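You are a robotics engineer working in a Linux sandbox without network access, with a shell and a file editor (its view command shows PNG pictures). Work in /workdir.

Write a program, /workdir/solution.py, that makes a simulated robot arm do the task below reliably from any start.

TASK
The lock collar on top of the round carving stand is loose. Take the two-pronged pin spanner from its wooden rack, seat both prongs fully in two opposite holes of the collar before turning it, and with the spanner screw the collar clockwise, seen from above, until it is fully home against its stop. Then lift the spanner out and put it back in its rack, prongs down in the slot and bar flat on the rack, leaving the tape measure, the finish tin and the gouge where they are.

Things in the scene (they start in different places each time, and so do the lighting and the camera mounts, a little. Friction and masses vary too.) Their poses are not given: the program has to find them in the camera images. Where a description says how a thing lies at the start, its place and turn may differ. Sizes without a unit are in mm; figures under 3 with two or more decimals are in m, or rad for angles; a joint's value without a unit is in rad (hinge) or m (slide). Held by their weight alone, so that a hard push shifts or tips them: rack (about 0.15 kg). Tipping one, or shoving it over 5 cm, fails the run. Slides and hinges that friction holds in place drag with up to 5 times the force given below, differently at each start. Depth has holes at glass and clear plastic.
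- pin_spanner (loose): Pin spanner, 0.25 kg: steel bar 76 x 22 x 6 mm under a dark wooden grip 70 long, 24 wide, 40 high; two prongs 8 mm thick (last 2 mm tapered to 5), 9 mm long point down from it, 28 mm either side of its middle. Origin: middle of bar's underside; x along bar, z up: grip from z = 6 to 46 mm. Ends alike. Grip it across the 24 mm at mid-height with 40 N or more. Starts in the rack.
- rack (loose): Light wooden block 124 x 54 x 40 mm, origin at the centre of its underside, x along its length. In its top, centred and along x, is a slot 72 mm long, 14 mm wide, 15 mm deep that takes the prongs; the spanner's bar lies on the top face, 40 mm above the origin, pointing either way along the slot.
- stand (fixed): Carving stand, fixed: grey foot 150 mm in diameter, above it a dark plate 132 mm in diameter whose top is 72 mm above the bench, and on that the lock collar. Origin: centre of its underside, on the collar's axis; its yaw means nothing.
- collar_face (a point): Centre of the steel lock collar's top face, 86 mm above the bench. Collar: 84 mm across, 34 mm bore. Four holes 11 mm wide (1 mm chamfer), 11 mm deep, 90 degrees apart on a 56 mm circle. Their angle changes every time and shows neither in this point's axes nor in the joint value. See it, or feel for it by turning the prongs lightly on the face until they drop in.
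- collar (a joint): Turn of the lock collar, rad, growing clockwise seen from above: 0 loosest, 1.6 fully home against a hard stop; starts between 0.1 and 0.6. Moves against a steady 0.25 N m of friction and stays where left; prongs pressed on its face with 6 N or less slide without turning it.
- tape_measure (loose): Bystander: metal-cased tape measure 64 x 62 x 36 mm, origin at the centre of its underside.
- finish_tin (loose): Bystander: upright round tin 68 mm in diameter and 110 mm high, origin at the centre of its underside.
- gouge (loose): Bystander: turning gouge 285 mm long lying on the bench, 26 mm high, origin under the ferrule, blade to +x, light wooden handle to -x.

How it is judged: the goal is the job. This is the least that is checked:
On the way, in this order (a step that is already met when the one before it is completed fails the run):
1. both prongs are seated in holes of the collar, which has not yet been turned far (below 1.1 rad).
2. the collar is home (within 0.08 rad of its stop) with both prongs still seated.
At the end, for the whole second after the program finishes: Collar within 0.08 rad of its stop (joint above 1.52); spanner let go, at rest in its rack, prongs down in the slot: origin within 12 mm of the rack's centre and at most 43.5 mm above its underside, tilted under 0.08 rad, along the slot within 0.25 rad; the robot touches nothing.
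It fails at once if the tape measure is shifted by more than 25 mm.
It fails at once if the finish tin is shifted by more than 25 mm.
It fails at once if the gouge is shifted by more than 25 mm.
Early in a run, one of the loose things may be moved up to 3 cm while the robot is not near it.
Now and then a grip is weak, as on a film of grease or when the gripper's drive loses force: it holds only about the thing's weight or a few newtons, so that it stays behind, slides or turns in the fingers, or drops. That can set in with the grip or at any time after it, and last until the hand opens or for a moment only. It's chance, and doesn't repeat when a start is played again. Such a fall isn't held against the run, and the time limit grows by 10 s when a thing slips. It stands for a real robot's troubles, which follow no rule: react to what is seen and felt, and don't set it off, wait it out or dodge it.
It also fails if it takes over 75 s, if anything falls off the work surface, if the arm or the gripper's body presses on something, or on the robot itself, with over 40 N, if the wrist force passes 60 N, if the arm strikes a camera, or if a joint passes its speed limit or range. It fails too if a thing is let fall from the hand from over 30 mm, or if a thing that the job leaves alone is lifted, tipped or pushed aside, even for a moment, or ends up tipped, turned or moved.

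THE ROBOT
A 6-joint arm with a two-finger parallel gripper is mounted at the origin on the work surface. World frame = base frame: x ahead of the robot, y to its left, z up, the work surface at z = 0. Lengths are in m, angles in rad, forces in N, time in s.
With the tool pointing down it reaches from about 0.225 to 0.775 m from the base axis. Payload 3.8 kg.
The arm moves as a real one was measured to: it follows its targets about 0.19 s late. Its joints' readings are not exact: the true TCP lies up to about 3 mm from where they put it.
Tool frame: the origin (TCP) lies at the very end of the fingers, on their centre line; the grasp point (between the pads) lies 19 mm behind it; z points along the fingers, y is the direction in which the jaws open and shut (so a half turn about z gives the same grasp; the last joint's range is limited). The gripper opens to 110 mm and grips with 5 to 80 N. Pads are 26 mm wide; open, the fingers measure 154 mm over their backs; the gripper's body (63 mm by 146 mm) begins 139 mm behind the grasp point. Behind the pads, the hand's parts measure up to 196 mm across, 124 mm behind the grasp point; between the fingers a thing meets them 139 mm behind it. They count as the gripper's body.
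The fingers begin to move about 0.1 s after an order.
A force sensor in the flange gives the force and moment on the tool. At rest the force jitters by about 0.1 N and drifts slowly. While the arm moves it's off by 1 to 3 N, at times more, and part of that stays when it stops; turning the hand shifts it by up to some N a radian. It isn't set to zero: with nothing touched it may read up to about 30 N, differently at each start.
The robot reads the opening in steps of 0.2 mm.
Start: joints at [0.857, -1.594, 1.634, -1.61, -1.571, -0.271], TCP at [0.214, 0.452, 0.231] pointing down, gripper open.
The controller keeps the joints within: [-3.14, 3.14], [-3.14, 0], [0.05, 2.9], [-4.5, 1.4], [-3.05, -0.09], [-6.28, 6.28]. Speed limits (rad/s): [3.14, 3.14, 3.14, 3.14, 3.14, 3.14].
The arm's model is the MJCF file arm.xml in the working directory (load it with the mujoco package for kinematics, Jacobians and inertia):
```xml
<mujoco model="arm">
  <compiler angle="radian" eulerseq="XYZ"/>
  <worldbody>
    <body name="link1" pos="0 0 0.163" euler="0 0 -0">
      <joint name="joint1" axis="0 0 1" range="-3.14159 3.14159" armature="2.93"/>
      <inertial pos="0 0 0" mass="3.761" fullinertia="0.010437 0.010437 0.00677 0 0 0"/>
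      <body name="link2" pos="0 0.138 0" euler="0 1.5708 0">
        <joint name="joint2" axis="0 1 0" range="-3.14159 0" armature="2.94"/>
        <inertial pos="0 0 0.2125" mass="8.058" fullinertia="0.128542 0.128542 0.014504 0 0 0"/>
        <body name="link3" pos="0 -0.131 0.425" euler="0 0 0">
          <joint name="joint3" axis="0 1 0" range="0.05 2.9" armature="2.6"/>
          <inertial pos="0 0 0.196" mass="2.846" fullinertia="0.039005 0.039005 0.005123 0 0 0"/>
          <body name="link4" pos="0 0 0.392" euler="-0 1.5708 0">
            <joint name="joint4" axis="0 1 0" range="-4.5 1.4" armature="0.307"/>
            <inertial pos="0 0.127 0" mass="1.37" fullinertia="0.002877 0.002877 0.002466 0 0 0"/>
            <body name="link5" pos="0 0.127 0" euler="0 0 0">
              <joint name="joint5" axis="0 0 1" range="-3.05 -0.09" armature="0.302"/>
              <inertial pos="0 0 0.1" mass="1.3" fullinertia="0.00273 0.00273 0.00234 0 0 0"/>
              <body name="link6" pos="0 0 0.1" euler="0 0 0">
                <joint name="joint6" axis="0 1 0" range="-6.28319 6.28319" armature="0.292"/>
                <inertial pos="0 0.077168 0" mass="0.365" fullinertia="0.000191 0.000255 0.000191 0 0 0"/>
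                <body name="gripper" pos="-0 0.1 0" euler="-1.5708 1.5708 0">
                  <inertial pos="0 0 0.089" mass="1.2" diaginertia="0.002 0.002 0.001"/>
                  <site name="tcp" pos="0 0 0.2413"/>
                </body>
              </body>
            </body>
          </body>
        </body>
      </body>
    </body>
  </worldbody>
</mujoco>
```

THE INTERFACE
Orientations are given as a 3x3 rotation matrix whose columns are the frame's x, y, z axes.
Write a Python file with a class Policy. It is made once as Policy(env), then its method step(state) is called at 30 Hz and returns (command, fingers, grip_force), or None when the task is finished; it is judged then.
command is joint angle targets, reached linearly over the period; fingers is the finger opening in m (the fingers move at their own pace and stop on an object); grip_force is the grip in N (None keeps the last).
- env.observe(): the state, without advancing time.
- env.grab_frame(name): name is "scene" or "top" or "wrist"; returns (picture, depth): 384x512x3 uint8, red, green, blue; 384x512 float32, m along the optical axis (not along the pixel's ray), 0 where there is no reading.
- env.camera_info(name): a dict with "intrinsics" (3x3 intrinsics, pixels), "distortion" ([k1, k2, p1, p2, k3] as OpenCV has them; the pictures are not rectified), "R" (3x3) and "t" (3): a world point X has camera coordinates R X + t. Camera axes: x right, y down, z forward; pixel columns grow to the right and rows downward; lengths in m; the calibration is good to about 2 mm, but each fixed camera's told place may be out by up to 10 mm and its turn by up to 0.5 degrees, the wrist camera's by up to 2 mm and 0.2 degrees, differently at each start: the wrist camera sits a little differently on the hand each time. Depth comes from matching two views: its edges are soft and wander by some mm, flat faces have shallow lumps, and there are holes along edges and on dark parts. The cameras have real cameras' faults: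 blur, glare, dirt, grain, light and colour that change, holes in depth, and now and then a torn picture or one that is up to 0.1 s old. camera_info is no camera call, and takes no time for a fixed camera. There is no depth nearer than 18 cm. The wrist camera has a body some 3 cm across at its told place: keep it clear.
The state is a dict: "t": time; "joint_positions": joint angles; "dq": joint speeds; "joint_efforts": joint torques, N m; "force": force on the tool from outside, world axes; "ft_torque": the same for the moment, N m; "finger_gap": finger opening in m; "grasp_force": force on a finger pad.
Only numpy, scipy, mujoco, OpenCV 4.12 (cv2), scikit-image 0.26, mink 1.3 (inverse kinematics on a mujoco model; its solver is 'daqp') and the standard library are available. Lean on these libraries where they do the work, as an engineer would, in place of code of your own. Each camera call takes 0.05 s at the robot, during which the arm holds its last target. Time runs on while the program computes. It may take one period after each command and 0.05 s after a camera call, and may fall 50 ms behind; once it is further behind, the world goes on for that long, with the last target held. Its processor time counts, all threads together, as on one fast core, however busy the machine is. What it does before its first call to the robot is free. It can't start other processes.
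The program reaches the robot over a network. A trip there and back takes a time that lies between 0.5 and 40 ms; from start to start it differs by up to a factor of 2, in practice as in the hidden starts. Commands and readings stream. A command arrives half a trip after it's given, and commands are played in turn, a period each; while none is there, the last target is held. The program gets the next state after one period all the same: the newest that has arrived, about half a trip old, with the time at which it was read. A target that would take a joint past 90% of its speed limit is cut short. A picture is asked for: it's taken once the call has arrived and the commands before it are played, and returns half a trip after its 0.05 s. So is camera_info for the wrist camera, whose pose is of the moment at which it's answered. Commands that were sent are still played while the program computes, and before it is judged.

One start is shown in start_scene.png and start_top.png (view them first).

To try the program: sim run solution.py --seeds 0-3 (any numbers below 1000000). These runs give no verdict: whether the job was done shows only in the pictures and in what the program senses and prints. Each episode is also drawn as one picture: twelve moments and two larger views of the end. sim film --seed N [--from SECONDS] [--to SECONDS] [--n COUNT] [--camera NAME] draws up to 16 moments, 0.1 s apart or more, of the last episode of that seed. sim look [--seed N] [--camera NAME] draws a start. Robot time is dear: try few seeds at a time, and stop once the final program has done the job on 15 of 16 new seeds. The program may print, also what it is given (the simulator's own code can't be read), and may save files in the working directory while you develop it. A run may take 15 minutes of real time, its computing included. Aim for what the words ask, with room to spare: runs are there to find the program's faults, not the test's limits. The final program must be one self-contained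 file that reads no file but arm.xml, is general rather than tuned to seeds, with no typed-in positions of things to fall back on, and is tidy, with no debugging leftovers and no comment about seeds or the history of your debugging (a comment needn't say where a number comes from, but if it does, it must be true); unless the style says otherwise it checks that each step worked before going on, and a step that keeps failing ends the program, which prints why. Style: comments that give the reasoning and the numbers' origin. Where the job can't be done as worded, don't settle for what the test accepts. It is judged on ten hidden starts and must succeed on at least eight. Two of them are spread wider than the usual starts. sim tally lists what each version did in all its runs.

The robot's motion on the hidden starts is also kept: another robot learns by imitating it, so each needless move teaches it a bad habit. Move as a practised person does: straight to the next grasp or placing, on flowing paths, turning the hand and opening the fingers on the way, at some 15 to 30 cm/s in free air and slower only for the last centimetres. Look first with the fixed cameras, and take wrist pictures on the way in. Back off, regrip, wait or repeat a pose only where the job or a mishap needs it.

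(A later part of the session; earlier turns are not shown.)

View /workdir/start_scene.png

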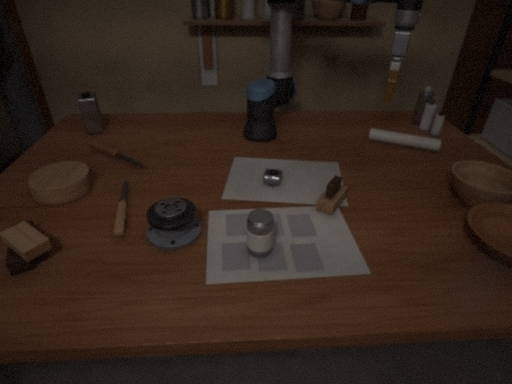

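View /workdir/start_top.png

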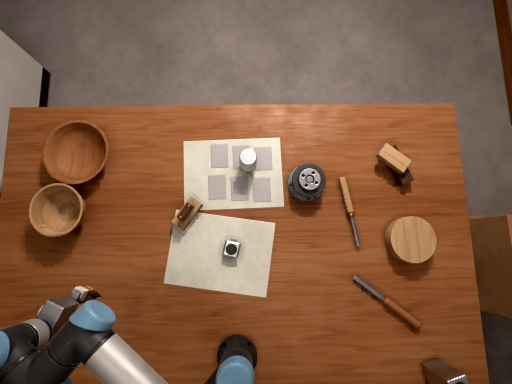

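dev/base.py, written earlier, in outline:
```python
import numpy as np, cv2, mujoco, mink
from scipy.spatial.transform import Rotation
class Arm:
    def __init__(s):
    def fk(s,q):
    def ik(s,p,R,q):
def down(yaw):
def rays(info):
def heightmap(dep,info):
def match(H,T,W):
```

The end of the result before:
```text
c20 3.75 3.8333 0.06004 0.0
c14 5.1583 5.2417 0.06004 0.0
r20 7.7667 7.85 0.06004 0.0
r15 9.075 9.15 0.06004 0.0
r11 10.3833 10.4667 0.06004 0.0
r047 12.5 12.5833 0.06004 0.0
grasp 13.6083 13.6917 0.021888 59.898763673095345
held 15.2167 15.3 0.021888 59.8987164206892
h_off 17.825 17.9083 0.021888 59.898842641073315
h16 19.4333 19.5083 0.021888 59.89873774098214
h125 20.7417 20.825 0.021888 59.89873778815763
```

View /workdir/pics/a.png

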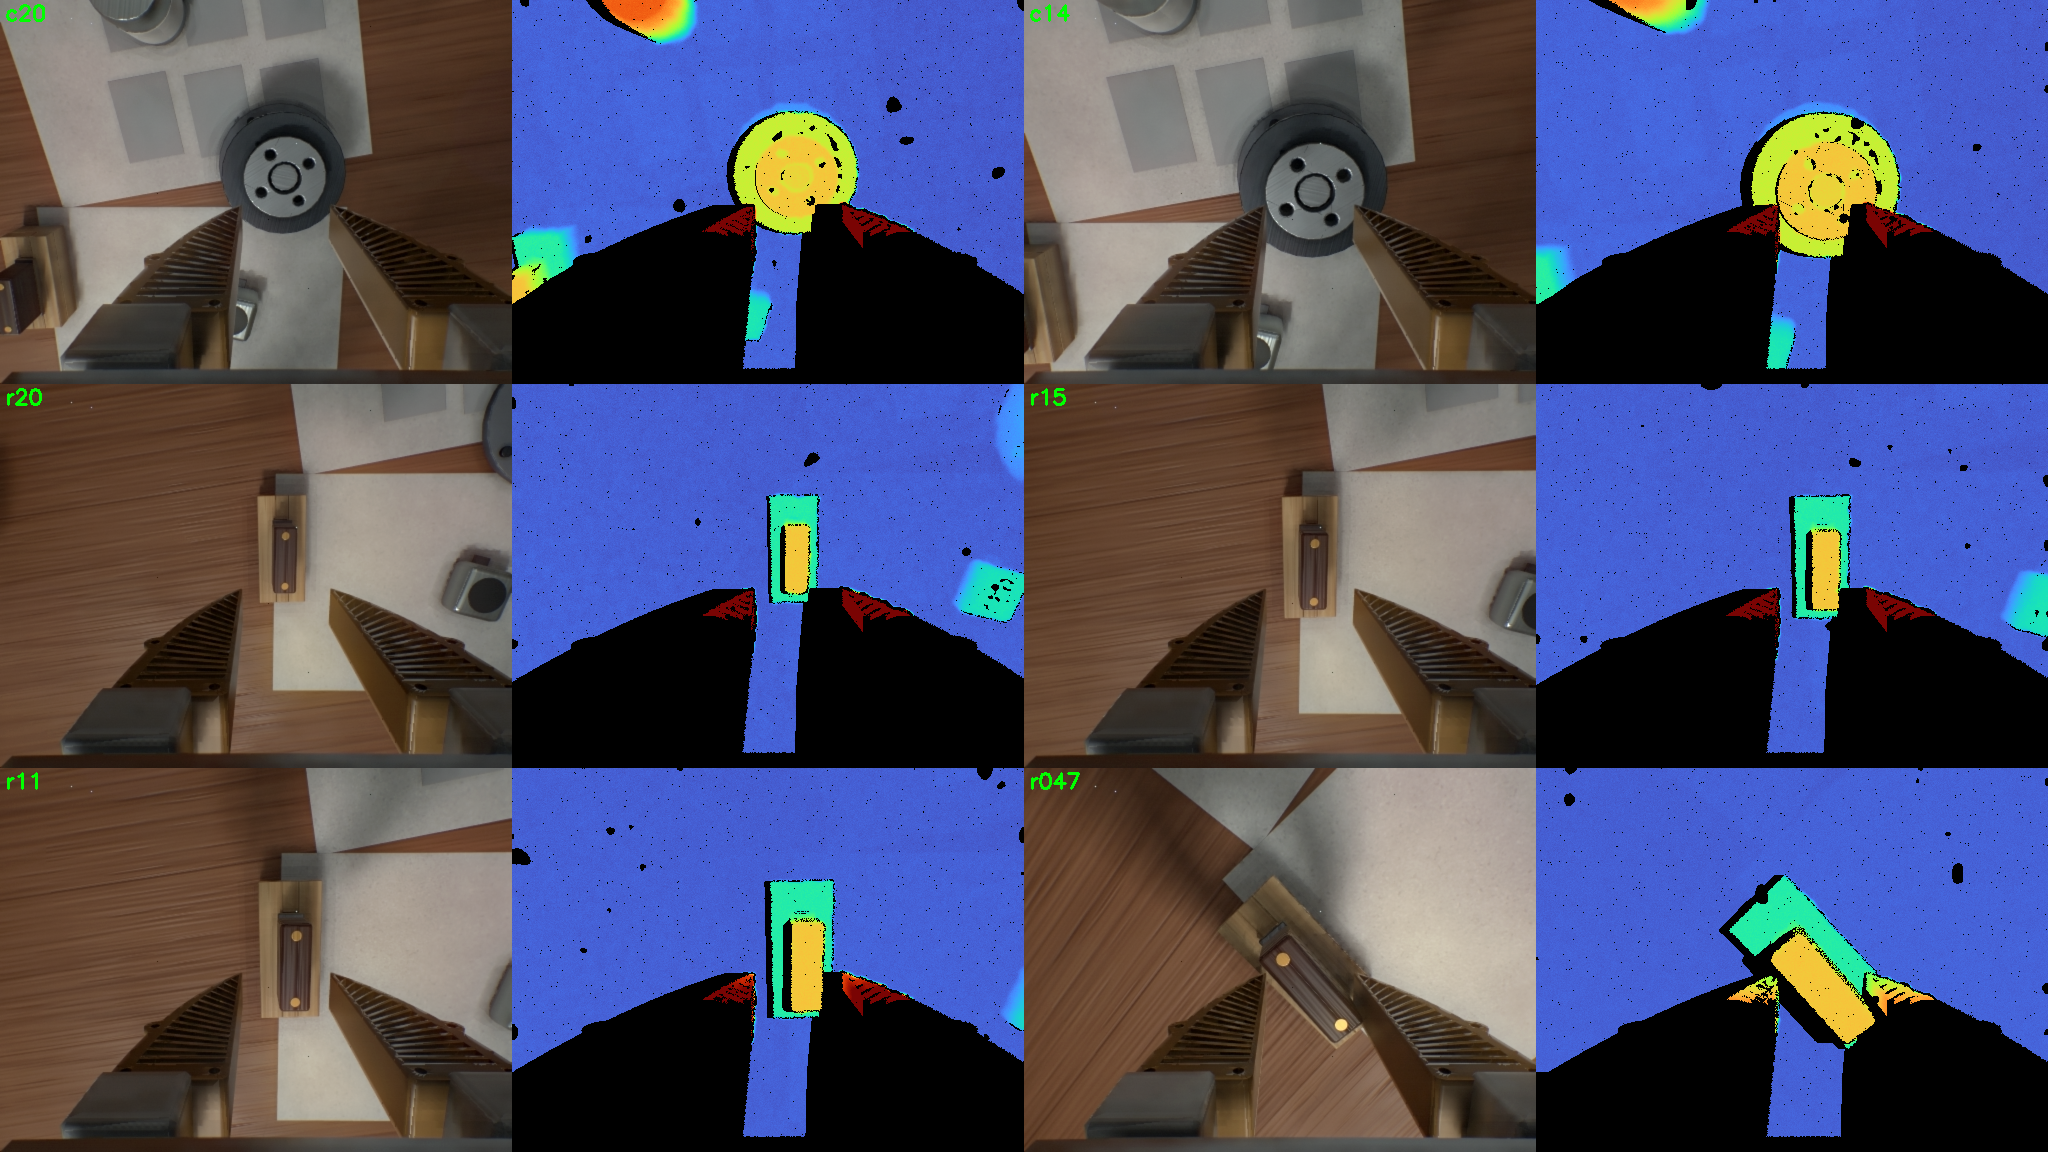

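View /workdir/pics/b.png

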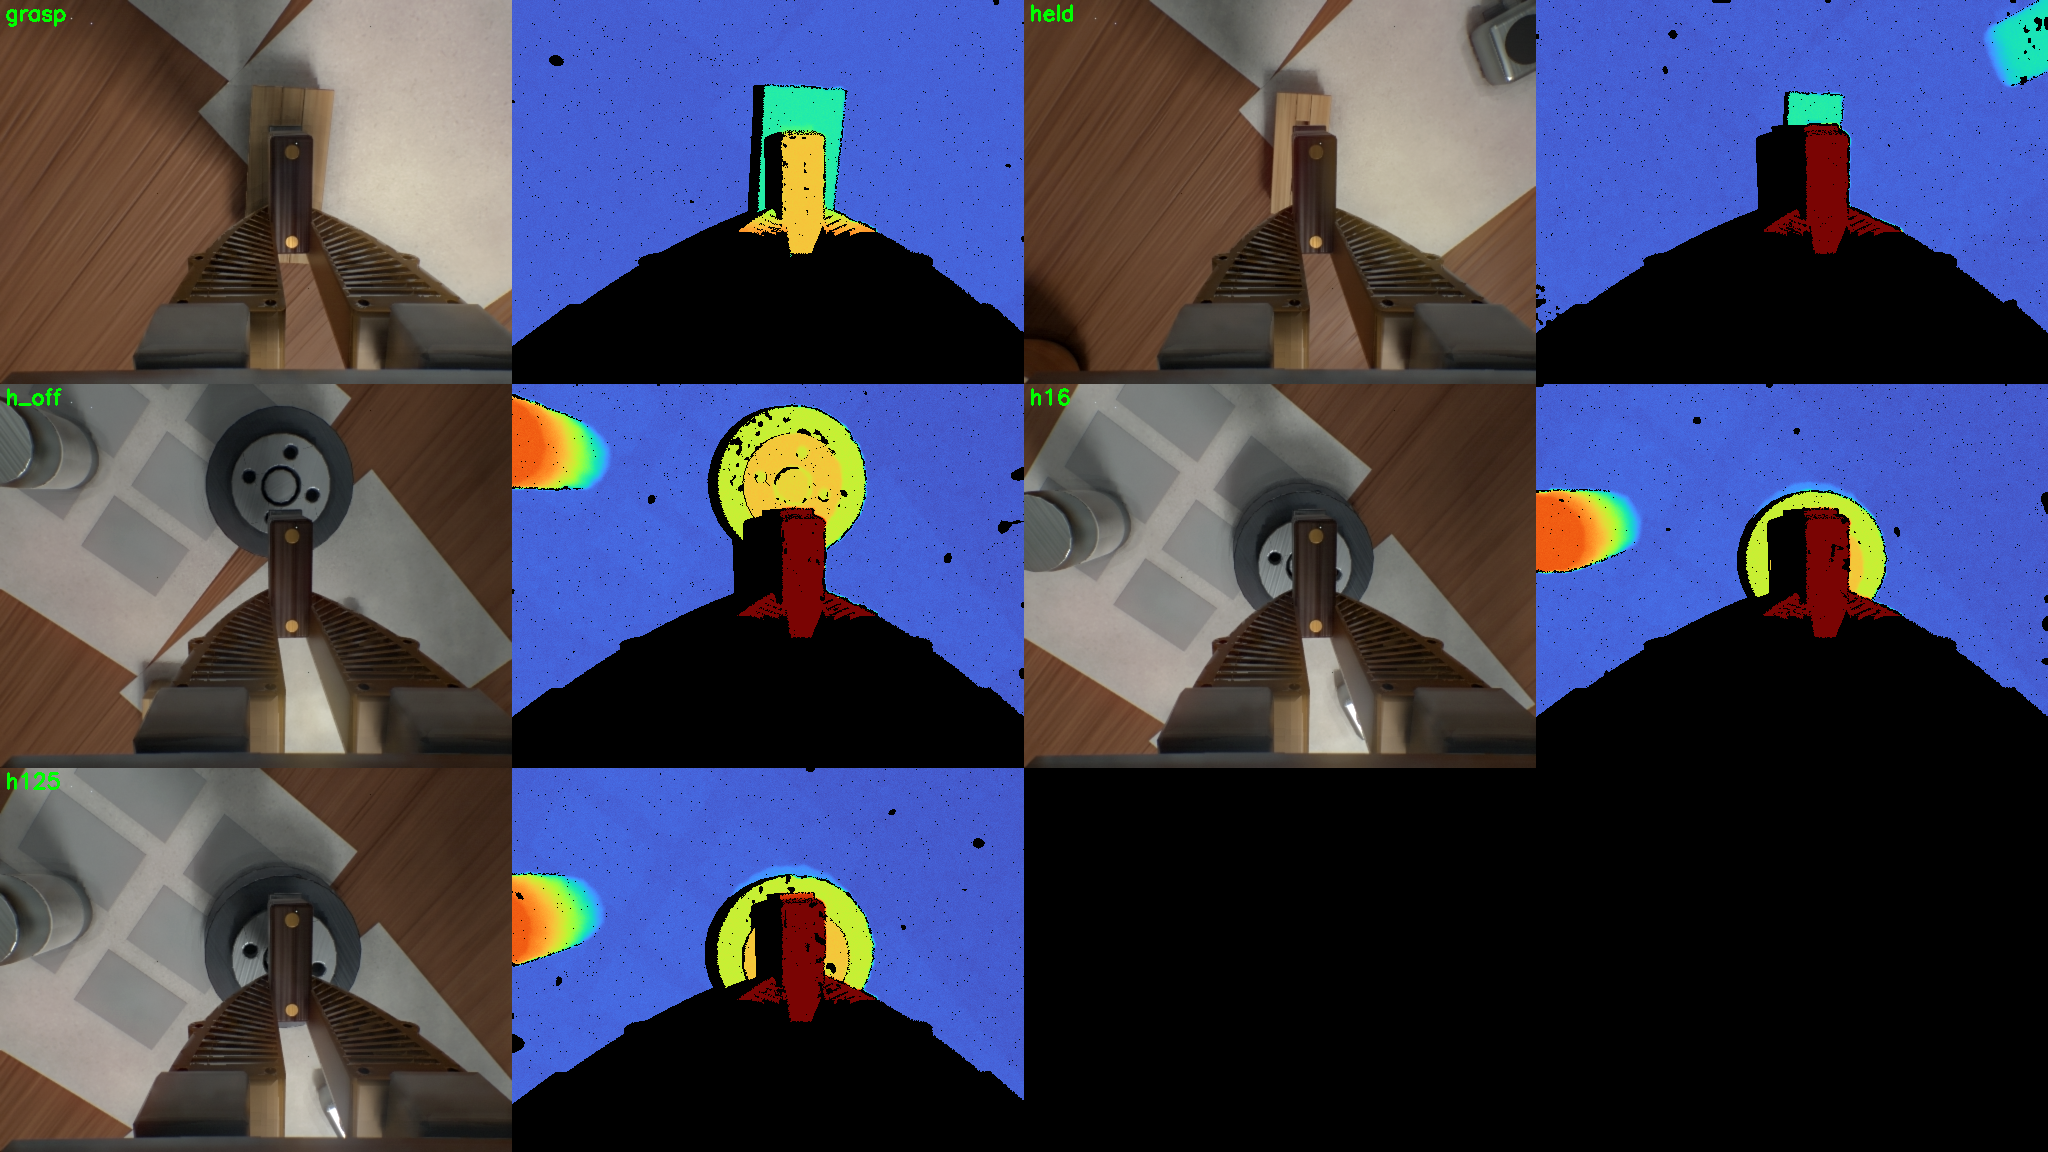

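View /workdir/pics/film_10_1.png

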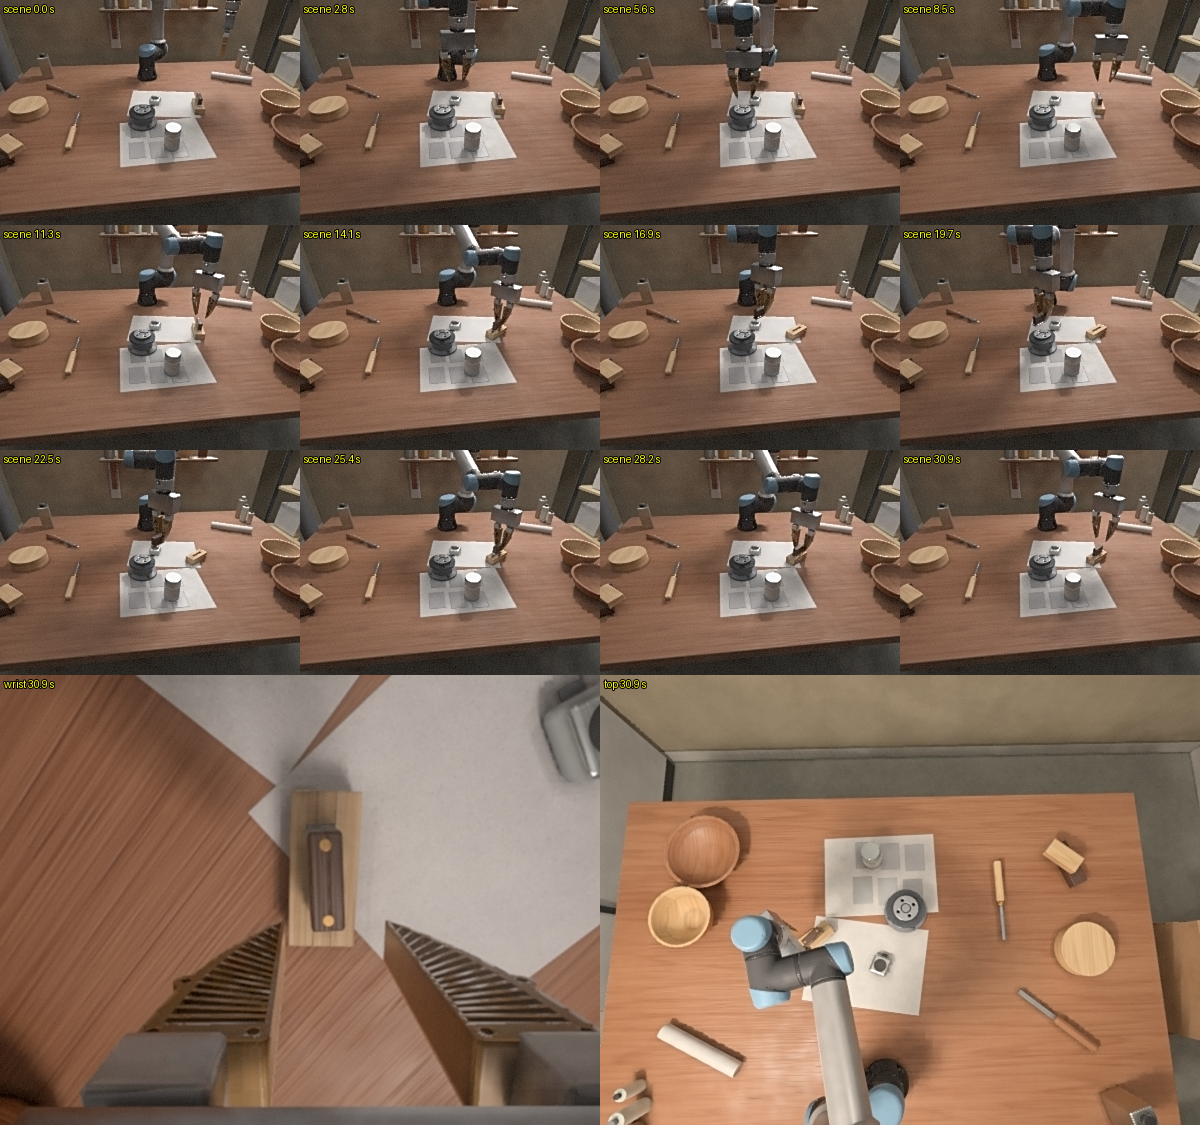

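```bash
cd /workdir; python -c "import matplotlib; print(matplotlib.__version__)"; cat > dev/v3.py <<'E'
import sys; sys.path.insert(0,'/workdir/dev')
from base import *
import glob,pickle
np.set_printoptions(precision=4,suppress=True,linewidth=200)
log,pics=pickle.load(open(sorted(glob.glob('data/ex_*'))[-1],'rb'))
arm=Arm()
for st,(q,f,g) in log:
    t=st['t']
    if (12.5<t<15.3) or 26.5<t<29.6 or 5.2<t<7.7 and int(t*30)%2:
        p=arm.fk(st['joint_positions'])[0]; c=arm.fk(q)[0]
        print(f"{t:.3f}",c*1000,(p-c)*1000,st['force'].round(1),st['ft_torque'].round(2),round(st['finger_gap'],4),round(st['grasp_force'],1))
E
python dev/v3.py
```

```text
5.300 [559.9648 -65.8859 140.0211] [ 0.0394 -0.1071 -0.0042] [-3.9 -7.3 -2.9] [-0.06 -0.03  0.13] 0.06 0.0
5.333 [559.8842 -65.6248 140.0695] [ 0.1328 -0.3826 -0.0378] [-4.2 -6.8 -3. ] [-0.05 -0.03  0.14] 0.06 0.0
5.367 [559.7325 -65.1334 140.1605] [ 0.244  -0.8536 -0.1834] [-3.9 -7.  -2.5] [-0.06 -0.03  0.14] 0.06 0.0
5.500 [558.0784 -59.7741 141.1529] [ 1.8212 -5.9361 -1.1386] [-3.9 -7.6 -2.8] [-0.09 -0.03  0.13] 0.06 0.0
5.533 [557.3388 -57.3778 141.5967] [ 2.4659 -8.0578 -1.5407] [-3.7 -7.4 -2.5] [-0.1  -0.04  0.14] 0.06 0.0
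5.567 [556.4506 -54.5    142.1296] [  3.2128 -10.4643  -1.9549] [-3.5 -7.2 -2.5] [-0.11 -0.04  0.13] 0.06 0.0
5.700 [551.3276 -37.9014 145.2034] [  6.9015 -22.4433  -4.2492] [-4.  -8.  -3.5] [-0.15 -0.06  0.13] 0.06 0.0
5.733 [549.6484 -32.4609 146.2109] [  7.9646 -25.8837  -4.8364] [-4.  -7.5 -3.1] [-0.15 -0.05  0.14] 0.06 0.0
5.767 [547.8131 -26.5146 147.3121] [  9.049  -29.3147  -5.5111] [-4.2 -7.7 -3.5] [-0.16 -0.07  0.14] 0.06 0.0
5.900 [539.0123   2.     152.5926] [ 13.4544 -43.296   -8.0816] [-4.2 -7.5 -3.4] [-0.18 -0.07  0.13] 0.06 0.0
5.933 [536.4831  10.1949 154.1102] [ 14.558  -46.6712  -8.673 ] [-3.7 -8.  -3.6] [-0.18 -0.07  0.13] 0.06 0.0
5.967 [533.8401  18.7581 155.6959] [ 15.597  -49.8594  -9.2484] [-4.8 -7.9 -3.6] [-0.18 -0.06  0.14] 0.06 0.0
6.100 [522.3526  55.9774 162.5884] [ 19.2765 -61.     -11.3151] [-4.2 -7.5 -3.2] [-0.16 -0.06  0.14] 0.06 0.0
6.133 [519.3127  65.8269 164.4124] [ 20.0331 -63.2615 -11.7563] [-3.3 -7.3 -3.5] [-0.16 -0.06  0.14] 0.06 0.0
6.167 [516.2315  75.8099 166.2611] [ 20.736  -65.264  -12.1073] [-3.7 -8.3 -3.3] [-0.14 -0.06  0.15] 0.06 0.0
6.300 [503.7685 116.1901 173.7389] [ 22.6225 -70.3361 -13.0345] [-3.5 -7.7 -3.8] [-0.11 -0.04  0.14] 0.06 0.0
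6.333 [500.6873 126.1731 175.5876] [ 22.8688 -70.8838 -13.1084] [-4.4 -7.3 -4. ] [-0.1  -0.05  0.14] 0.06 0.0
6.367 [497.6474 136.0226 177.4116] [ 22.9928 -71.1181 -13.2063] [-4.3 -7.5 -4.1] [-0.09 -0.04  0.14] 0.06 0.0
6.500 [486.1599 173.2419 184.3041] [ 22.5032 -68.9824 -12.7676] [-3.9 -7.7 -3.6] [-0.04 -0.03  0.14] 0.06 0.0
6.533 [483.5169 181.8051 185.8898] [ 22.1134 -67.6958 -12.584 ] [-4.  -6.8 -3.4] [-0.04 -0.04  0.14] 0.06 0.0
6.567 [480.9877 190.     187.4074] [ 21.6364 -66.1172 -12.2811] [-4.4 -6.7 -3.1] [-0.03 -0.03  0.13] 0.06 0.0
6.700 [472.1869 218.5146 192.6879] [ 18.7896 -57.2505 -10.6283] [-5.3 -8.4 -2.7] [ 0.01 -0.01  0.14] 0.06 0.0
6.733 [470.3516 224.4609 193.7891] [ 17.8973 -54.4577 -10.0759] [-4.6 -7.9 -2.5] [ 0.02 -0.01  0.14] 0.06 0.0
6.767 [468.6724 229.9014 194.7966] [ 16.9417 -51.4931  -9.552 ] [-4.2 -7.1 -2.7] [ 0.02 -0.01  0.14] 0.06 0.0
6.900 [463.5494 246.5    197.8704] [ 12.5843 -38.1602  -7.0429] [-4.2 -6.8 -3.6] [ 0.05 -0.    0.14] 0.06 0.0
6.933 [462.6612 249.3778 198.4033] [ 11.3859 -34.6299  -6.375 ] [-5.1 -6.4 -3.2] [0.05 0.01 0.14] 0.06 0.0
6.967 [461.9216 251.7741 198.8471] [ 10.1979 -31.08    -5.7608] [-4.7 -6.3 -2.4] [0.05 0.01 0.14] 0.06 0.0
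7.100 [460.2675 257.1334 199.8395] [  5.7611 -17.5055  -3.2564] [-4.6 -6.5 -3. ] [0.06 0.01 0.14] 0.06 0.0
7.133 [460.1158 257.6248 199.9305] [  4.7589 -14.5069  -2.6942] [-4.6 -6.1 -2.5] [0.05 0.   0.13] 0.06 0.0
7.167 [460.0352 257.8859 199.9789] [  3.8824 -11.7639  -2.1365] [-4.5 -6.3 -3.4] [ 0.05 -0.    0.14] 0.06 0.0
7.300 [460. 258. 200.] [ 1.3024 -3.9641 -0.7461] [-4.4 -7.2 -3.6] [ 0.02 -0.01  0.15] 0.06 0.0
7.333 [460. 258. 200.] [ 0.9972 -2.9212 -0.5107] [-4.4 -6.9 -3.1] [ 0.01 -0.01  0.14] 0.06 0.0
7.367 [460. 258. 200.] [ 0.7147 -2.1053 -0.3866] [-4.5 -7.2 -2.7] [-0.   -0.01  0.14] 0.06 0.0
7.500 [460. 258. 200.] [ 0.1676 -0.5552 -0.1253] [-4.3 -7.  -2.9] [-0.04 -0.03  0.14] 0.06 0.0
7.533 [460. 258. 200.] [ 0.1026 -0.3698 -0.0894] [-4.3 -7.2 -3.7] [-0.05 -0.02  0.14] 0.06 0.0
7.567 [460. 258. 200.] [ 0.0775 -0.2793 -0.0685] [-4.6 -7.2 -3.2] [-0.06 -0.02  0.14] 0.06 0.0
12.642 [458.3097 255.9356  47.    ] [0.0086 0.0214 0.0233] [-6.1 -4.5 -2.8] [-0.07  0.01  0.12] 0.06 0.0
12.675 [458.3097 255.9356  47.    ] [-0.0177  0.0147  0.0143] [-5.6 -4.4 -2.7] [-0.06  0.01  0.11] 0.06 0.0
12.708 [458.3097 255.9356  47.    ] [-0.0009  0.0168  0.031 ] [-5.7 -4.6 -2.4] [-0.07  0.01  0.12] 0.06 0.0
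12.742 [458.3097 255.9356  47.    ] [ 0.0031 -0.045  -0.0032] [-6.  -4.7 -2.7] [-0.07  0.01  0.12] 0.0594 0.0
12.775 [458.3097 255.9356  47.    ] [-0.1161 -0.1011 -0.0412] [-7.8 -5.8 -2.6] [-0.49  0.56  0.12] 0.0532 0.9
12.808 [458.3097 255.9356  47.    ] [-0.1234 -0.0715 -0.0808] [-5.7 -4.6 -4.2] [ 0.2  -0.46  0.19] 0.043 2.7
12.842 [458.3097 255.9356  47.    ] [-0.0529  0.2865  0.0183] [-4.3  1.5 -3.2] [ 1.67 -0.36  0.28] 0.031 13.5
12.875 [458.3097 255.9356  47.    ] [0.1104 0.1676 0.0796] [ -9.5 -16.5  -4.6] [-3.37  1.06 -0.12] 0.0219 59.9
12.908 [458.3097 255.9356  47.    ] [ 0.0056 -0.1945 -0.022 ] [-5.2 -4.8 -3.3] [-0.18 -0.15  0.1 ] 0.0219 59.9
12.942 [458.3097 255.9356  47.    ] [-0.0051 -0.1127 -0.0054] [-5.9 -5.2 -3. ] [-0.27  0.08  0.09] 0.0219 59.9
12.975 [458.3097 255.9356  47.    ] [-0.0103 -0.1033 -0.0246] [-5.7 -5.4 -3.1] [-0.3   0.07  0.09] 0.0219 59.9
13.008 [458.3097 255.9356  47.    ] [-0.0073 -0.0879 -0.0031] [-6.2 -5.3 -2.9] [-0.3   0.08  0.09] 0.0219 59.9
13.042 [458.3097 255.9356  47.    ] [-0.0136 -0.1022 -0.0286] [-6.  -5.1 -2.9] [-0.3   0.08  0.09] 0.0219 59.9
13.075 [458.3097 255.9356  47.    ] [ 0.0225 -0.1096  0.0076] [-6.1 -4.8 -2.7] [-0.3   0.08  0.08] 0.0219 59.9
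13.108 [458.3097 255.9356  47.    ] [-0.0186 -0.0889 -0.0266] [-6.  -5.1 -2.7] [-0.3   0.08  0.09] 0.0219 59.9
13.142 [458.3097 255.9356  47.    ] [ 0.0108 -0.098   0.0145] [-5.9 -5.3 -2.5] [-0.29  0.08  0.08] 0.0219 59.9
13.175 [458.3097 255.9356  47.    ] [-0.039  -0.1235 -0.031 ] [-6.  -5.3 -3.1] [-0.3   0.08  0.09] 0.0219 59.9
13.208 [458.3097 255.9356  47.    ] [-0.0137 -0.0917 -0.0274] [-6.1 -5.3 -2.5] [-0.3   0.08  0.09] 0.0219 59.9
13.242 [458.3097 255.9356  47.    ] [-0.0174 -0.101  -0.0108] [-6.  -5.5 -2.7] [-0.29  0.09  0.09] 0.0219 59.9
13.275 [458.3097 255.9356  47.    ] [ 0.0251 -0.0922  0.0241] [-6.3 -5.4 -2.9] [-0.3   0.08  0.09] 0.0219 59.9
13.308 [458.3097 255.9356  47.    ] [-0.0208 -0.1292 -0.0436] [-5.8 -5.3 -2.7] [-0.3   0.08  0.09] 0.0219 59.9
13.342 [458.3097 255.9356  47.    ] [-0.0019 -0.1033 -0.0173] [-6.  -4.8 -2.6] [-0.3   0.07  0.09] 0.0219 59.9
13.375 [458.3097 255.9356  47.    ] [-0.0236 -0.109  -0.0161] [-6.  -5.  -2.8] [-0.29  0.08  0.1 ] 0.0219 59.9
13.408 [458.3097 255.9356  47.    ] [ 0.0084 -0.0923 -0.0035] [-6.1 -5.4 -3.1] [-0.29  0.08  0.09] 0.0219 59.9
13.442 [458.3097 255.9356  47.    ] [-0.0244 -0.1133 -0.0152] [-6.1 -5.3 -2.9] [-0.3   0.08  0.09] 0.0219 59.9
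13.475 [458.3097 255.9356  47.    ] [ 0.0035 -0.0893  0.0103] [-6.2 -5.2 -2.8] [-0.3   0.08  0.09] 0.0219 59.9
13.508 [458.3097 255.9356  47.    ] [ 0.0024 -0.0918 -0.0047] [-6.1 -5.1 -2.5] [-0.3   0.07  0.09] 0.0219 59.9
13.542 [458.3097 255.9356  47.    ] [-0.0195 -0.0933 -0.0044] [-5.9 -5.1 -2.8] [-0.3   0.08  0.08] 0.0219 59.9
13.575 [458.3097 255.9356  47.    ] [-0.012  -0.0807 -0.0153] [-6.2 -5.1 -2.8] [-0.3   0.08  0.08] 0.0219 59.9
13.608 [458.3097 255.9356  47.0398] [-0.0163 -0.086  -0.0453] [-5.7 -5.1 -2.9] [-0.3   0.08  0.08] 0.0219 59.9
13.750 [458.3097 255.9356  47.3022] [-0.0092 -0.078  -0.3151] [-6.  -5.2 -2.8] [-0.3   0.08  0.08] 0.0219 59.9
13.783 [458.3097 255.9356  47.9673] [-0.0194 -0.0932 -0.993 ] [-6.1 -5.1 -2.9] [-0.3   0.07  0.09] 0.0219 59.9
13.817 [458.3097 255.9356  49.1714] [-0.019  -0.0805 -2.1826] [-5.9 -5.  -3. ] [-0.3   0.06  0.08] 0.0219 59.9
13.850 [458.3097 255.9356  51.0108] [ 0.0277 -0.0873 -3.9594] [-5.8 -4.9 -3.8] [-0.21  0.01  0.09] 0.0219 59.9
13.883 [458.3097 255.9356  53.545 ] [-0.0588 -0.0821 -6.5175] [-5.7 -4.7 -4.9] [-0.08  0.01  0.11] 0.0219 59.9
13.917 [458.3097 255.9356  56.7998] [-0.1756 -0.053  -9.6354] [-5.9 -4.1 -5.7] [-0.01  0.06  0.12] 0.0219 59.9
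13.950 [458.3097 255.9356  60.7712] [ -0.264   -0.0525 -13.3053] [-6.  -4.4 -5.9] [-0.02  0.05  0.12] 0.0219 59.9
13.983 [458.3097 255.9356  65.428 ] [ -0.2597  -0.0683 -17.2605] [-5.8 -4.2 -5.7] [-0.02  0.04  0.11] 0.0219 59.9
14.017 [458.3097 255.9356  70.716 ] [ -0.3124  -0.0671 -21.4744] [-5.7 -4.7 -6.7] [-0.02  0.05  0.11] 0.0219 59.9
14.050 [458.3097 255.9356  76.5607] [ -0.3638  -0.0781 -25.7912] [-5.6 -4.5 -6.2] [-0.02  0.05  0.11] 0.0219 59.9
14.083 [458.3097 255.9356  82.8707] [ -0.3713  -0.0736 -30.0371] [-5.5 -4.3 -6.3] [-0.01  0.05  0.12] 0.0219 59.9
14.117 [458.3097 255.9356  89.5415] [ -0.3978  -0.0785 -34.0559] [-5.6 -4.6 -6.8] [-0.02  0.05  0.12] 0.0219 59.9
14.150 [458.3097 255.9356  96.4584] [ -0.3427  -0.0749 -37.6851] [-5.2 -4.5 -6.5] [-0.02  0.04  0.12] 0.0219 59.9
14.183 [458.3097 255.9356 103.5   ] [ -0.2838  -0.0554 -40.8695] [-4.5 -4.9 -5.8] [-0.03  0.04  0.11] 0.0219 59.9
14.217 [458.3097 255.9356 110.5416] [ -0.2461  -0.0479 -43.498 ] [-5.8 -4.8 -6.6] [-0.02  0.04  0.11] 0.0219 59.9
14.250 [458.3097 255.9356 117.4585] [ -0.1791  -0.0287 -45.4037] [-6.  -4.9 -5.4] [-0.02  0.05  0.12] 0.0219 59.9
14.283 [458.3097 255.9356 124.1293] [ -0.1091  -0.0255 -46.661 ] [-6.3 -4.4 -6. ] [-0.03  0.04  0.12] 0.0219 59.9
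14.317 [458.3097 255.9356 130.4393] [ -0.0305  -0.0011 -47.1351] [-6.2 -4.4 -6.1] [-0.02  0.04  0.12] 0.0219 59.9
14.350 [458.3097 255.9356 136.284 ] [  0.1257   0.0433 -46.7796] [-5.8 -4.6 -5.7] [-0.02  0.04  0.11] 0.0219 59.9
14.383 [458.3097 255.9356 141.572 ] [  0.172    0.0636 -45.6827] [-6.2 -4.7 -5.4] [-0.03  0.04  0.11] 0.0219 59.9
14.417 [458.3097 255.9356 146.2288] [  0.2787   0.0909 -43.8544] [-6.2 -4.4 -6.4] [-0.02  0.04  0.12] 0.0219 59.9
14.450 [458.3097 255.9356 150.2002] [  0.3456   0.1061 -41.3296] [-6.8 -3.8 -5.7] [-0.03  0.04  0.12] 0.0219 59.9
14.483 [458.3097 255.9356 153.455 ] [  0.3847   0.1033 -38.2011] [-6.5 -3.8 -6. ] [-0.03  0.04  0.12] 0.0219 59.9
14.517 [458.3097 255.9356 155.9892] [  0.4333   0.1347 -34.544 ] [-6.3 -3.9 -5.2] [-0.03  0.04  0.12] 0.0219 59.9
14.550 [458.3097 255.9356 157.8286] [  0.4357   0.1606 -30.5007] [-6.1 -4.1 -5.2] [-0.03  0.04  0.11] 0.0219 59.9
14.583 [458.3097 255.9356 159.0327] [  0.4565   0.128  -26.2485] [-6.3 -3.9 -5.1] [-0.02  0.04  0.11] 0.0219 59.9
14.617 [458.3097 255.9356 159.6978] [  0.4307   0.1257 -21.929 ] [-6.  -4.1 -5. ] [-0.03  0.04  0.12] 0.0219 59.9
14.650 [458.3097 255.9356 159.9602] [  0.4457   0.119  -17.6939] [-5.8 -4.9 -4.5] [-0.03  0.04  0.12] 0.0219 59.9
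14.683 [458.3097 255.9356 160.    ] [  0.3636   0.1316 -13.9294] [-5.8 -4.5 -4.7] [-0.03  0.04  0.12] 0.0219 59.9
14.717 [458.3097 255.9356 160.    ] [  0.3528   0.112  -10.6364] [-5.9 -4.7 -4.5] [-0.02  0.04  0.12] 0.0219 59.9
14.750 [458.3097 255.9356 160.    ] [ 0.2488  0.0896 -8.0762] [-5.6 -4.8 -5. ] [-0.03  0.04  0.12] 0.0219 59.9
14.783 [458.3097 255.9356 160.    ] [ 0.2191  0.0649 -5.9248] [-5.7 -4.8 -4.7] [-0.03  0.05  0.12] 0.0219 59.9
14.817 [458.3097 255.9356 160.    ] [ 0.1576  0.0472 -4.3718] [-6.  -4.8 -5.2] [-0.03  0.05  0.12] 0.0219 59.9
14.850 [458.3097 255.9356 160.    ] [ 0.0963  0.0524 -3.2096] [-6.1 -4.2 -4.8] [-0.03  0.05  0.12] 0.0219 59.9
14.883 [458.3097 255.9356 160.    ] [ 0.0432  0.0411 -2.3777] [-5.7 -4.3 -5.2] [-0.03  0.05  0.12] 0.0219 59.9
14.917 [458.3097 255.9356 160.    ] [ 0.0041  0.0247 -1.7151] [-6.1 -4.  -5.5] [-0.02  0.04  0.12] 0.0219 59.9
14.950 [458.3097 255.9356 160.    ] [-0.0597 -0.0001 -1.334 ] [-6.  -4.4 -5.5] [-0.02  0.05  0.12] 0.0219 59.9
14.983 [458.3097 255.9356 160.    ] [-0.0689 -0.0005 -0.9898] [-5.8 -4.2 -5.4] [-0.03  0.05  0.12] 0.0219 59.9
15.017 [458.3097 255.9356 160.    ] [-0.1036  0.0075 -0.773 ] [-5.9 -5.  -5.5] [-0.03  0.05  0.12] 0.0219 59.9
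15.050 [458.3097 255.9356 160.    ] [-0.1047 -0.0011 -0.6192] [-6.3 -4.1 -5.7] [-0.02  0.04  0.12] 0.0219 59.9
15.083 [458.3097 255.9356 160.    ] [-0.1071 -0.0102 -0.4794] [-6.  -4.8 -5.5] [-0.03  0.05  0.11] 0.0219 59.9
15.117 [458.3097 255.9356 160.    ] [-0.1135 -0.0288 -0.3965] [-6.3 -4.4 -5.6] [-0.02  0.05  0.12] 0.0219 59.9
15.150 [458.3097 255.9356 160.    ] [-0.1075 -0.0103 -0.3335] [-6.1 -4.8 -5.9] [-0.02  0.05  0.12] 0.0219 59.9
15.183 [458.3097 255.9356 160.    ] [-0.143  -0.0089 -0.2772] [-6.  -4.6 -5.8] [-0.03  0.05  0.13] 0.0219 59.9
15.217 [458.3123 255.9235 160.    ] [-0.1495 -0.0083 -0.2757] [-6.1 -4.3 -5.8] [-0.03  0.05  0.12] 0.0219 59.9
26.525 [458.3097 255.9356  50.4   ] [-0.1755 -0.0235  1.2522] [-6.  -4.3 -5.5] [-0.02  0.04  0.12] 0.0219 59.9
26.558 [458.3097 255.9356  50.2   ] [-0.1992 -0.0339  1.2455] [-6.  -4.7 -5.7] [-0.02  0.05  0.11] 0.0219 59.9
26.592 [458.3097 255.9356  50.    ] [-0.2113 -0.0559  1.2309] [-6.  -4.2 -5.4] [-0.02  0.05  0.12] 0.0219 59.9
26.625 [458.3097 255.9356  49.8   ] [-0.1675 -0.0404  1.2606] [-5.9 -4.4 -5.3] [-0.02  0.04  0.12] 0.0219 59.9
26.658 [458.3097 255.9356  49.6   ] [-0.195  -0.0266  1.2694] [-5.5 -4.7 -5.4] [-0.02  0.04  0.12] 0.0219 59.9
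26.692 [458.3097 255.9356  49.4   ] [-0.1833 -0.015   1.2535] [-6.2 -4.5 -4.9] [-0.02  0.04  0.12] 0.0219 59.9
26.725 [458.3097 255.9356  49.2   ] [-0.2044 -0.0414  1.2437] [-5.8 -4.6 -5.4] [-0.02  0.05  0.11] 0.0219 59.9
26.758 [458.3097 255.9356  49.    ] [-0.1868 -0.0536  1.2256] [-5.8 -4.5 -5.3] [-0.02  0.04  0.12] 0.0219 59.9
26.792 [458.3097 255.9356  48.8   ] [-0.1862 -0.0221  1.2784] [-5.8 -4.4 -5.1] [-0.02  0.05  0.12] 0.0219 59.9
26.825 [458.3097 255.9356  48.6   ] [-0.1806 -0.048   1.2577] [-5.9 -4.7 -5.4] [-0.02  0.05  0.12] 0.0219 59.9
26.858 [458.3097 255.9356  48.4   ] [-0.1958 -0.0119  1.2534] [-5.6 -4.4 -5.2] [-0.01  0.05  0.11] 0.0219 59.9
26.892 [458.3097 255.9356  48.2   ] [-0.2079 -0.0045  1.2287] [-6.1 -4.6 -5.2] [-0.02  0.05  0.12] 0.0219 59.9
26.925 [458.3097 255.9356  48.    ] [-0.1788 -0.0435  1.2292] [-5.9 -4.5 -4.6] [-0.02  0.05  0.13] 0.0219 59.9
26.958 [458.3097 255.9356  47.8   ] [-0.202  -0.0345  1.2542] [-5.9 -4.6 -5.4] [-0.02  0.05  0.12] 0.0219 59.9
26.992 [458.3097 255.9356  47.6   ] [-0.2089 -0.028   1.2088] [-5.7 -4.1 -5.4] [-0.02  0.04  0.13] 0.0219 59.9
27.025 [458.3097 255.9356  47.4   ] [-0.1704 -0.0285  1.2463] [-5.7 -4.4 -5.6] [-0.02  0.05  0.11] 0.0219 59.9
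27.058 [458.3097 255.9356  47.2   ] [-0.2297 -0.0355  1.2158] [-5.8 -4.1 -5.3] [-0.02  0.04  0.12] 0.0219 59.9
27.092 [458.3097 255.9356  47.    ] [-0.2132 -0.0249  1.2216] [-5.9 -4.4 -5.5] [-0.02  0.04  0.12] 0.0219 59.9
27.125 [458.3097 255.9356  46.8   ] [-0.1812 -0.023   1.2732] [-5.9 -4.9 -5.4] [-0.03  0.05  0.11] 0.0219 59.9
27.158 [458.3097 255.9356  46.6   ] [-0.1947 -0.0579  1.2438] [-5.5 -4.5 -5.6] [-0.01  0.05  0.12] 0.0219 59.9
27.192 [458.3097 255.9356  46.4   ] [-0.171  -0.0413  1.2612] [-5.8 -4.4 -5.2] [-0.02  0.05  0.11] 0.0219 59.9
27.225 [458.3097 255.9356  46.2   ] [-0.1617 -0.0283  1.2689] [-5.7 -4.8 -5.5] [-0.02  0.05  0.12] 0.0219 59.9
27.258 [458.3097 255.9356  46.    ] [-0.1829 -0.0129  1.2646] [-6.1 -4.9 -5.6] [-0.03  0.05  0.11] 0.0219 59.9
27.292 [458.3097 255.9356  45.8   ] [-0.1818 -0.0104  1.2808] [-5.8 -4.3 -5.1] [-0.03  0.08  0.12] 0.0219 59.9
27.325 [458.3097 255.9356  45.6   ] [-0.0632 -0.0115  1.3721] [-6.6 -4.6 -0.7] [-0.13  0.28  0.09] 0.0219 59.9
27.358 [458.3097 255.9356  45.4   ] [-0.0071  0.0196  1.4968] [-7.8 -5.1  2.8] [-0.23  0.63  0.07] 0.0219 59.9
27.392 [458.3097 255.9356  45.4   ] [0.0886 0.0334 1.4561] [-8.5 -4.9  5. ] [-0.28  0.84  0.06] 0.0219 59.9
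27.425 [458.3097 255.9356  45.4   ] [0.2163 0.1062 1.4174] [-8.7 -5.   7.7] [-0.33  1.01  0.05] 0.0219 59.9
27.458 [458.3097 255.9356  45.4   ] [0.3091 0.1132 1.3992] [-9.6 -5.5 10. ] [-0.38  1.18  0.04] 0.0219 59.9
27.492 [458.3097 255.9356  45.4   ] [0.396  0.1271 1.3571] [-10.   -5.1  11.8] [-0.41  1.32  0.04] 0.0219 59.9
27.525 [458.3097 255.9356  45.4   ] [0.5266 0.1712 1.337 ] [-10.4  -5.5  13.5] [-0.44  1.42  0.03] 0.0219 59.9
27.558 [458.3097 255.9356  45.4   ] [0.5912 0.2045 1.3292] [-10.   -5.5  14.3] [-0.46  1.48  0.02] 0.0219 59.9
27.592 [458.3097 255.9356  45.4   ] [0.5846 0.2426 1.2973] [-10.3  -5.6  15. ] [-0.48  1.54  0.02] 0.0219 59.9
27.625 [458.3097 255.9356  45.4   ] [0.6774 0.235  1.3255] [-10.5  -5.5  15.8] [-0.48  1.57  0.01] 0.0219 59.9
27.658 [458.3097 255.9356  45.4   ] [0.713  0.2336 1.3193] [-10.8  -5.7  15.8] [-0.49  1.59  0.01] 0.0219 59.9
27.692 [458.3097 255.9356  45.4   ] [0.7351 0.2267 1.3175] [-10.7  -5.3  16.5] [-0.49  1.62  0.01] 0.0219 59.9
27.725 [458.3097 255.9356  45.4   ] [0.7294 0.2694 1.302 ] [-10.7  -5.2  16.2] [-0.5   1.63  0.01] 0.0219 59.9
27.758 [458.3097 255.9356  45.4   ] [0.7564 0.2259 1.2812] [-10.8  -5.7  16.7] [-0.5   1.64  0.01] 0.0219 59.9
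27.792 [458.3097 255.9356  45.4   ] [0.765  0.2722 1.3108] [-10.4  -5.4  16.8] [-0.5   1.64  0.01] 0.0219 59.9
27.825 [458.3097 255.9356  45.4   ] [0.7507 0.2664 1.3194] [-10.9  -5.4  17.2] [-0.51  1.65  0.01] 0.0219 59.9
27.858 [458.3097 255.9356  45.4   ] [0.7787 0.2463 1.319 ] [-10.7  -5.6  16.9] [-0.51  1.65  0.02] 0.0219 59.9
27.892 [458.3097 255.9356  45.4   ] [0.7564 0.2448 1.308 ] [-10.8  -5.4  17.1] [-0.51  1.66  0.01] 0.0219 59.9
27.925 [458.3097 255.9356  45.4   ] [0.7621 0.2336 1.3031] [-10.6  -5.5  17.2] [-0.51  1.67  0.01] 0.0219 59.9
27.958 [458.3097 255.9356  45.4   ] [0.7817 0.2745 1.3018] [-10.7  -5.3  17.2] [-0.51  1.67  0.02] 0.0219 59.9
27.992 [458.3097 255.9356  45.4   ] [0.7739 0.2681 1.2864] [-10.6  -5.4  17.1] [-0.51  1.68  0.01] 0.0219 59.9
28.025 [458.3097 255.9356  45.4   ] [0.7497 0.2619 1.2892] [-10.8  -5.4  16.8] [-0.51  1.69  0.01] 0.0219 59.9
28.058 [458.3097 255.9356  45.4   ] [0.7503 0.2368 1.2628] [-10.6  -5.3  17.1] [-0.52  1.68  0.  ] 0.0219 59.9
28.092 [458.3097 255.9356  45.4   ] [0.7632 0.2676 1.3169] [-11.   -5.5  17.1] [-0.51  1.68  0.01] 0.0219 59.9
28.125 [458.3097 255.9356  45.4   ] [0.7772 0.2416 1.3022] [-8.  -5.5  8.4] [-0.48  0.79 -0.14] 0.0225 23.5
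28.158 [458.3097 255.9356  45.4   ] [0.6018 0.1609 0.9349] [-6.1 -4.5 -3.6] [-0.11  0.08  0.12] 0.0287 0.0
28.192 [458.3097 255.9356  45.4   ] [0.1902 0.0595 0.4381] [-5.9 -4.2 -3.5] [-0.07  0.04  0.11] 0.0389 0.0
28.225 [458.3097 255.9356  45.4   ] [0.0591 0.0261 0.2071] [-5.6 -4.5 -3.3] [-0.08  0.02  0.11] 0.0492 0.0
28.258 [458.3097 255.9356  45.4   ] [0.0152 0.0167 0.108 ] [-6.1 -4.4 -3.1] [-0.07  0.01  0.11] 0.0547 0.0
28.292 [458.3097 255.9356  45.4   ] [-0.0226  0.0177  0.0402] [-5.4 -4.8 -3. ] [-0.07  0.01  0.12] 0.0573 0.0
28.325 [458.3097 255.9356  45.4   ] [-0.0148  0.0112  0.0374] [-5.5 -4.6 -3.2] [-0.07  0.    0.11] 0.0587 0.0
28.358 [458.3097 255.9356  45.4   ] [ 0.0085 -0.0017  0.028 ] [-5.6 -4.3 -3.3] [-0.07  0.01  0.12] 0.0593 0.0
28.392 [458.3097 255.9356  45.4   ] [-0.0009  0.04    0.0455] [-5.5 -4.7 -3.1] [-0.08  0.    0.12] 0.0597 0.0
28.425 [458.3097 255.9356  45.4   ] [ 0.0212 -0.0362  0.0147] [-6.  -4.8 -3.3] [-0.08  0.01  0.12] 0.0599 0.0
28.458 [458.3097 255.9356  45.4   ] [0.0103 0.0262 0.0003] [-5.7 -4.6 -3.3] [-0.07  0.01  0.12] 0.0599 0.0
28.492 [458.3097 255.9356  45.4   ] [-0.005  -0.0135  0.011 ] [-5.8 -4.7 -3.2] [-0.08  0.01  0.12] 0.0599 0.0
28.525 [458.3097 255.9356  45.4   ] [ 0.0174 -0.0078 -0.0029] [-5.7 -4.4 -3.2] [-0.07  0.01  0.11] 0.06 0.0
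28.558 [458.3097 255.9356  45.4   ] [0.0161 0.0087 0.0093] [-5.5 -4.6 -3.4] [-0.08  0.    0.12] 0.06 0.0
28.592 [458.3097 255.9356  45.4263] [-0.0079 -0.0143 -0.0413] [-5.6 -4.5 -3. ] [-0.08  0.    0.12] 0.06 0.0
28.625 [458.3097 255.9356  45.5995] [-0.0221 -0.0033 -0.206 ] [-5.5 -4.6 -3.4] [-0.08  0.01  0.11] 0.06 0.0
28.658 [458.3097 255.9356  46.0386] [ 0.0239  0.0148 -0.6257] [-5.5 -4.5 -3.6] [-0.08  0.    0.12] 0.06 0.0
28.692 [458.3097 255.9356  46.8335] [-0.0309  0.0092 -1.4501] [-5.7 -4.7 -3.2] [-0.07  0.01  0.11] 0.06 0.0
28.725 [458.3097 255.9356  48.0478] [ 0.026  -0.0118 -2.6296] [-6.  -4.6 -3.4] [-0.07  0.    0.12] 0.06 0.0
28.758 [458.3097 255.9356  49.7208] [-0.0173  0.0085 -4.243 ] [-5.6 -4.5 -3.5] [-0.08  0.01  0.12] 0.06 0.0
28.792 [458.3097 255.9356  51.8696] [-0.0455 -0.0007 -6.3079] [-5.5 -4.5 -3.2] [-0.07  0.01  0.12] 0.06 0.0
28.825 [458.3097 255.9356  54.4914] [-0.0676 -0.0003 -8.665 ] [-5.6 -4.5 -3.5] [-0.08  0.01  0.12] 0.06 0.0
28.858 [458.3097 255.9356  57.5658] [ -0.0723  -0.0182 -11.2608] [-5.7 -4.4 -3.4] [-0.07  0.    0.12] 0.06 0.0
28.892 [458.3097 255.9356  61.0568] [ -0.0806  -0.0288 -14.0707] [-5.6 -4.4 -3.5] [-0.08  0.01  0.12] 0.06 0.0
28.925 [458.3097 255.9356  64.9153] [ -0.148   -0.0648 -16.9487] [-5.9 -4.4 -3.7] [-0.07  0.01  0.12] 0.06 0.0
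28.958 [458.3097 255.9356  69.081 ] [ -0.0742  -0.0482 -19.6371] [-5.5 -4.5 -3.7] [-0.08  0.    0.11] 0.06 0.0
28.992 [458.3097 255.9356  73.4849] [ -0.1461  -0.0267 -22.3227] [-5.7 -4.3 -3.7] [-0.07  0.01  0.11] 0.06 0.0
29.025 [458.3097 255.9356  78.0513] [ -0.1175  -0.0172 -24.7171] [-5.5 -4.1 -3.7] [-0.07  0.01  0.12] 0.06 0.0
29.058 [458.3097 255.9356  82.7   ] [ -0.0647  -0.0393 -26.8027] [-5.7 -4.4 -4.4] [-0.07  0.    0.11] 0.06 0.0
29.092 [458.3097 255.9356  87.3487] [ -0.0833  -0.0441 -28.5702] [-5.7 -4.6 -4.3] [-0.08  0.01  0.12] 0.06 0.0
29.125 [458.3097 255.9356  91.9151] [ -0.0248  -0.0354 -29.7989] [-5.7 -4.  -4.1] [-0.08 -0.    0.12] 0.06 0.0
29.158 [458.3097 255.9356  96.319 ] [  0.0026  -0.0074 -30.6364] [-5.8 -4.1 -4.1] [-0.08  0.    0.12] 0.06 0.0
29.192 [458.3097 255.9356 100.4847] [  0.0433   0.0051 -30.9515] [-6.2 -4.4 -3.8] [-0.08  0.01  0.12] 0.06 0.0
29.225 [458.3097 255.9356 104.3432] [  0.0607  -0.0071 -30.7549] [-6.9 -3.9 -3.9] [-0.08  0.01  0.12] 0.06 0.0
29.258 [458.3097 255.9356 107.8342] [  0.1387   0.0317 -30.0022] [-6.1 -4.4 -3.8] [-0.07  0.01  0.12] 0.06 0.0
29.292 [458.3097 255.9356 110.9086] [  0.2036   0.0504 -28.7801] [-6.5 -4.9 -3.4] [-0.07  0.01  0.12] 0.06 0.0
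29.325 [458.3097 255.9356 113.5304] [  0.2566   0.0495 -27.0967] [-6.5 -5.4 -3.8] [-0.08  0.    0.12] 0.06 0.0
29.358 [458.3097 255.9356 115.6792] [  0.2563   0.0492 -25.0522] [-5.4 -4.6 -3.3] [-0.07  0.    0.12] 0.06 0.0
29.392 [458.3097 255.9356 117.3522] [  0.2973   0.0514 -22.632 ] [-5.7 -4.  -3. ] [-0.08  0.01  0.12] 0.06 0.0
29.425 [458.3097 255.9356 118.5665] [  0.2914   0.0645 -20.0139] [-6.  -4.3 -2.7] [-0.08  0.01  0.12] 0.06 0.0
29.458 [458.3097 255.9356 119.3614] [  0.2907   0.1    -17.1702] [-5.5 -4.4 -2.6] [-0.08  0.01  0.11] 0.06 0.0
29.492 [458.3097 255.9356 119.8005] [  0.3351   0.0926 -14.3117] [-5.9 -4.5 -2.9] [-0.06  0.01  0.12] 0.06 0.0
29.525 [458.3097 255.9356 119.9737] [  0.3107   0.0947 -11.5105] [-6.  -4.4 -3. ] [-0.07  0.    0.12] 0.06 0.0
29.558 [458.3097 255.9356 120.    ] [ 0.2896  0.0956 -9.0137] [-5.  -4.2 -2.9] [-0.07  0.01  0.11] 0.06 0.0
Traceback (most recent call last):
  File "<string>", line 1, in <module>
    import matplotlib; print(matplotlib.__version__)
    ^^^^^^^^^^^^^^^^^
ModuleNotFoundError: No module named 'matplotlib'
```

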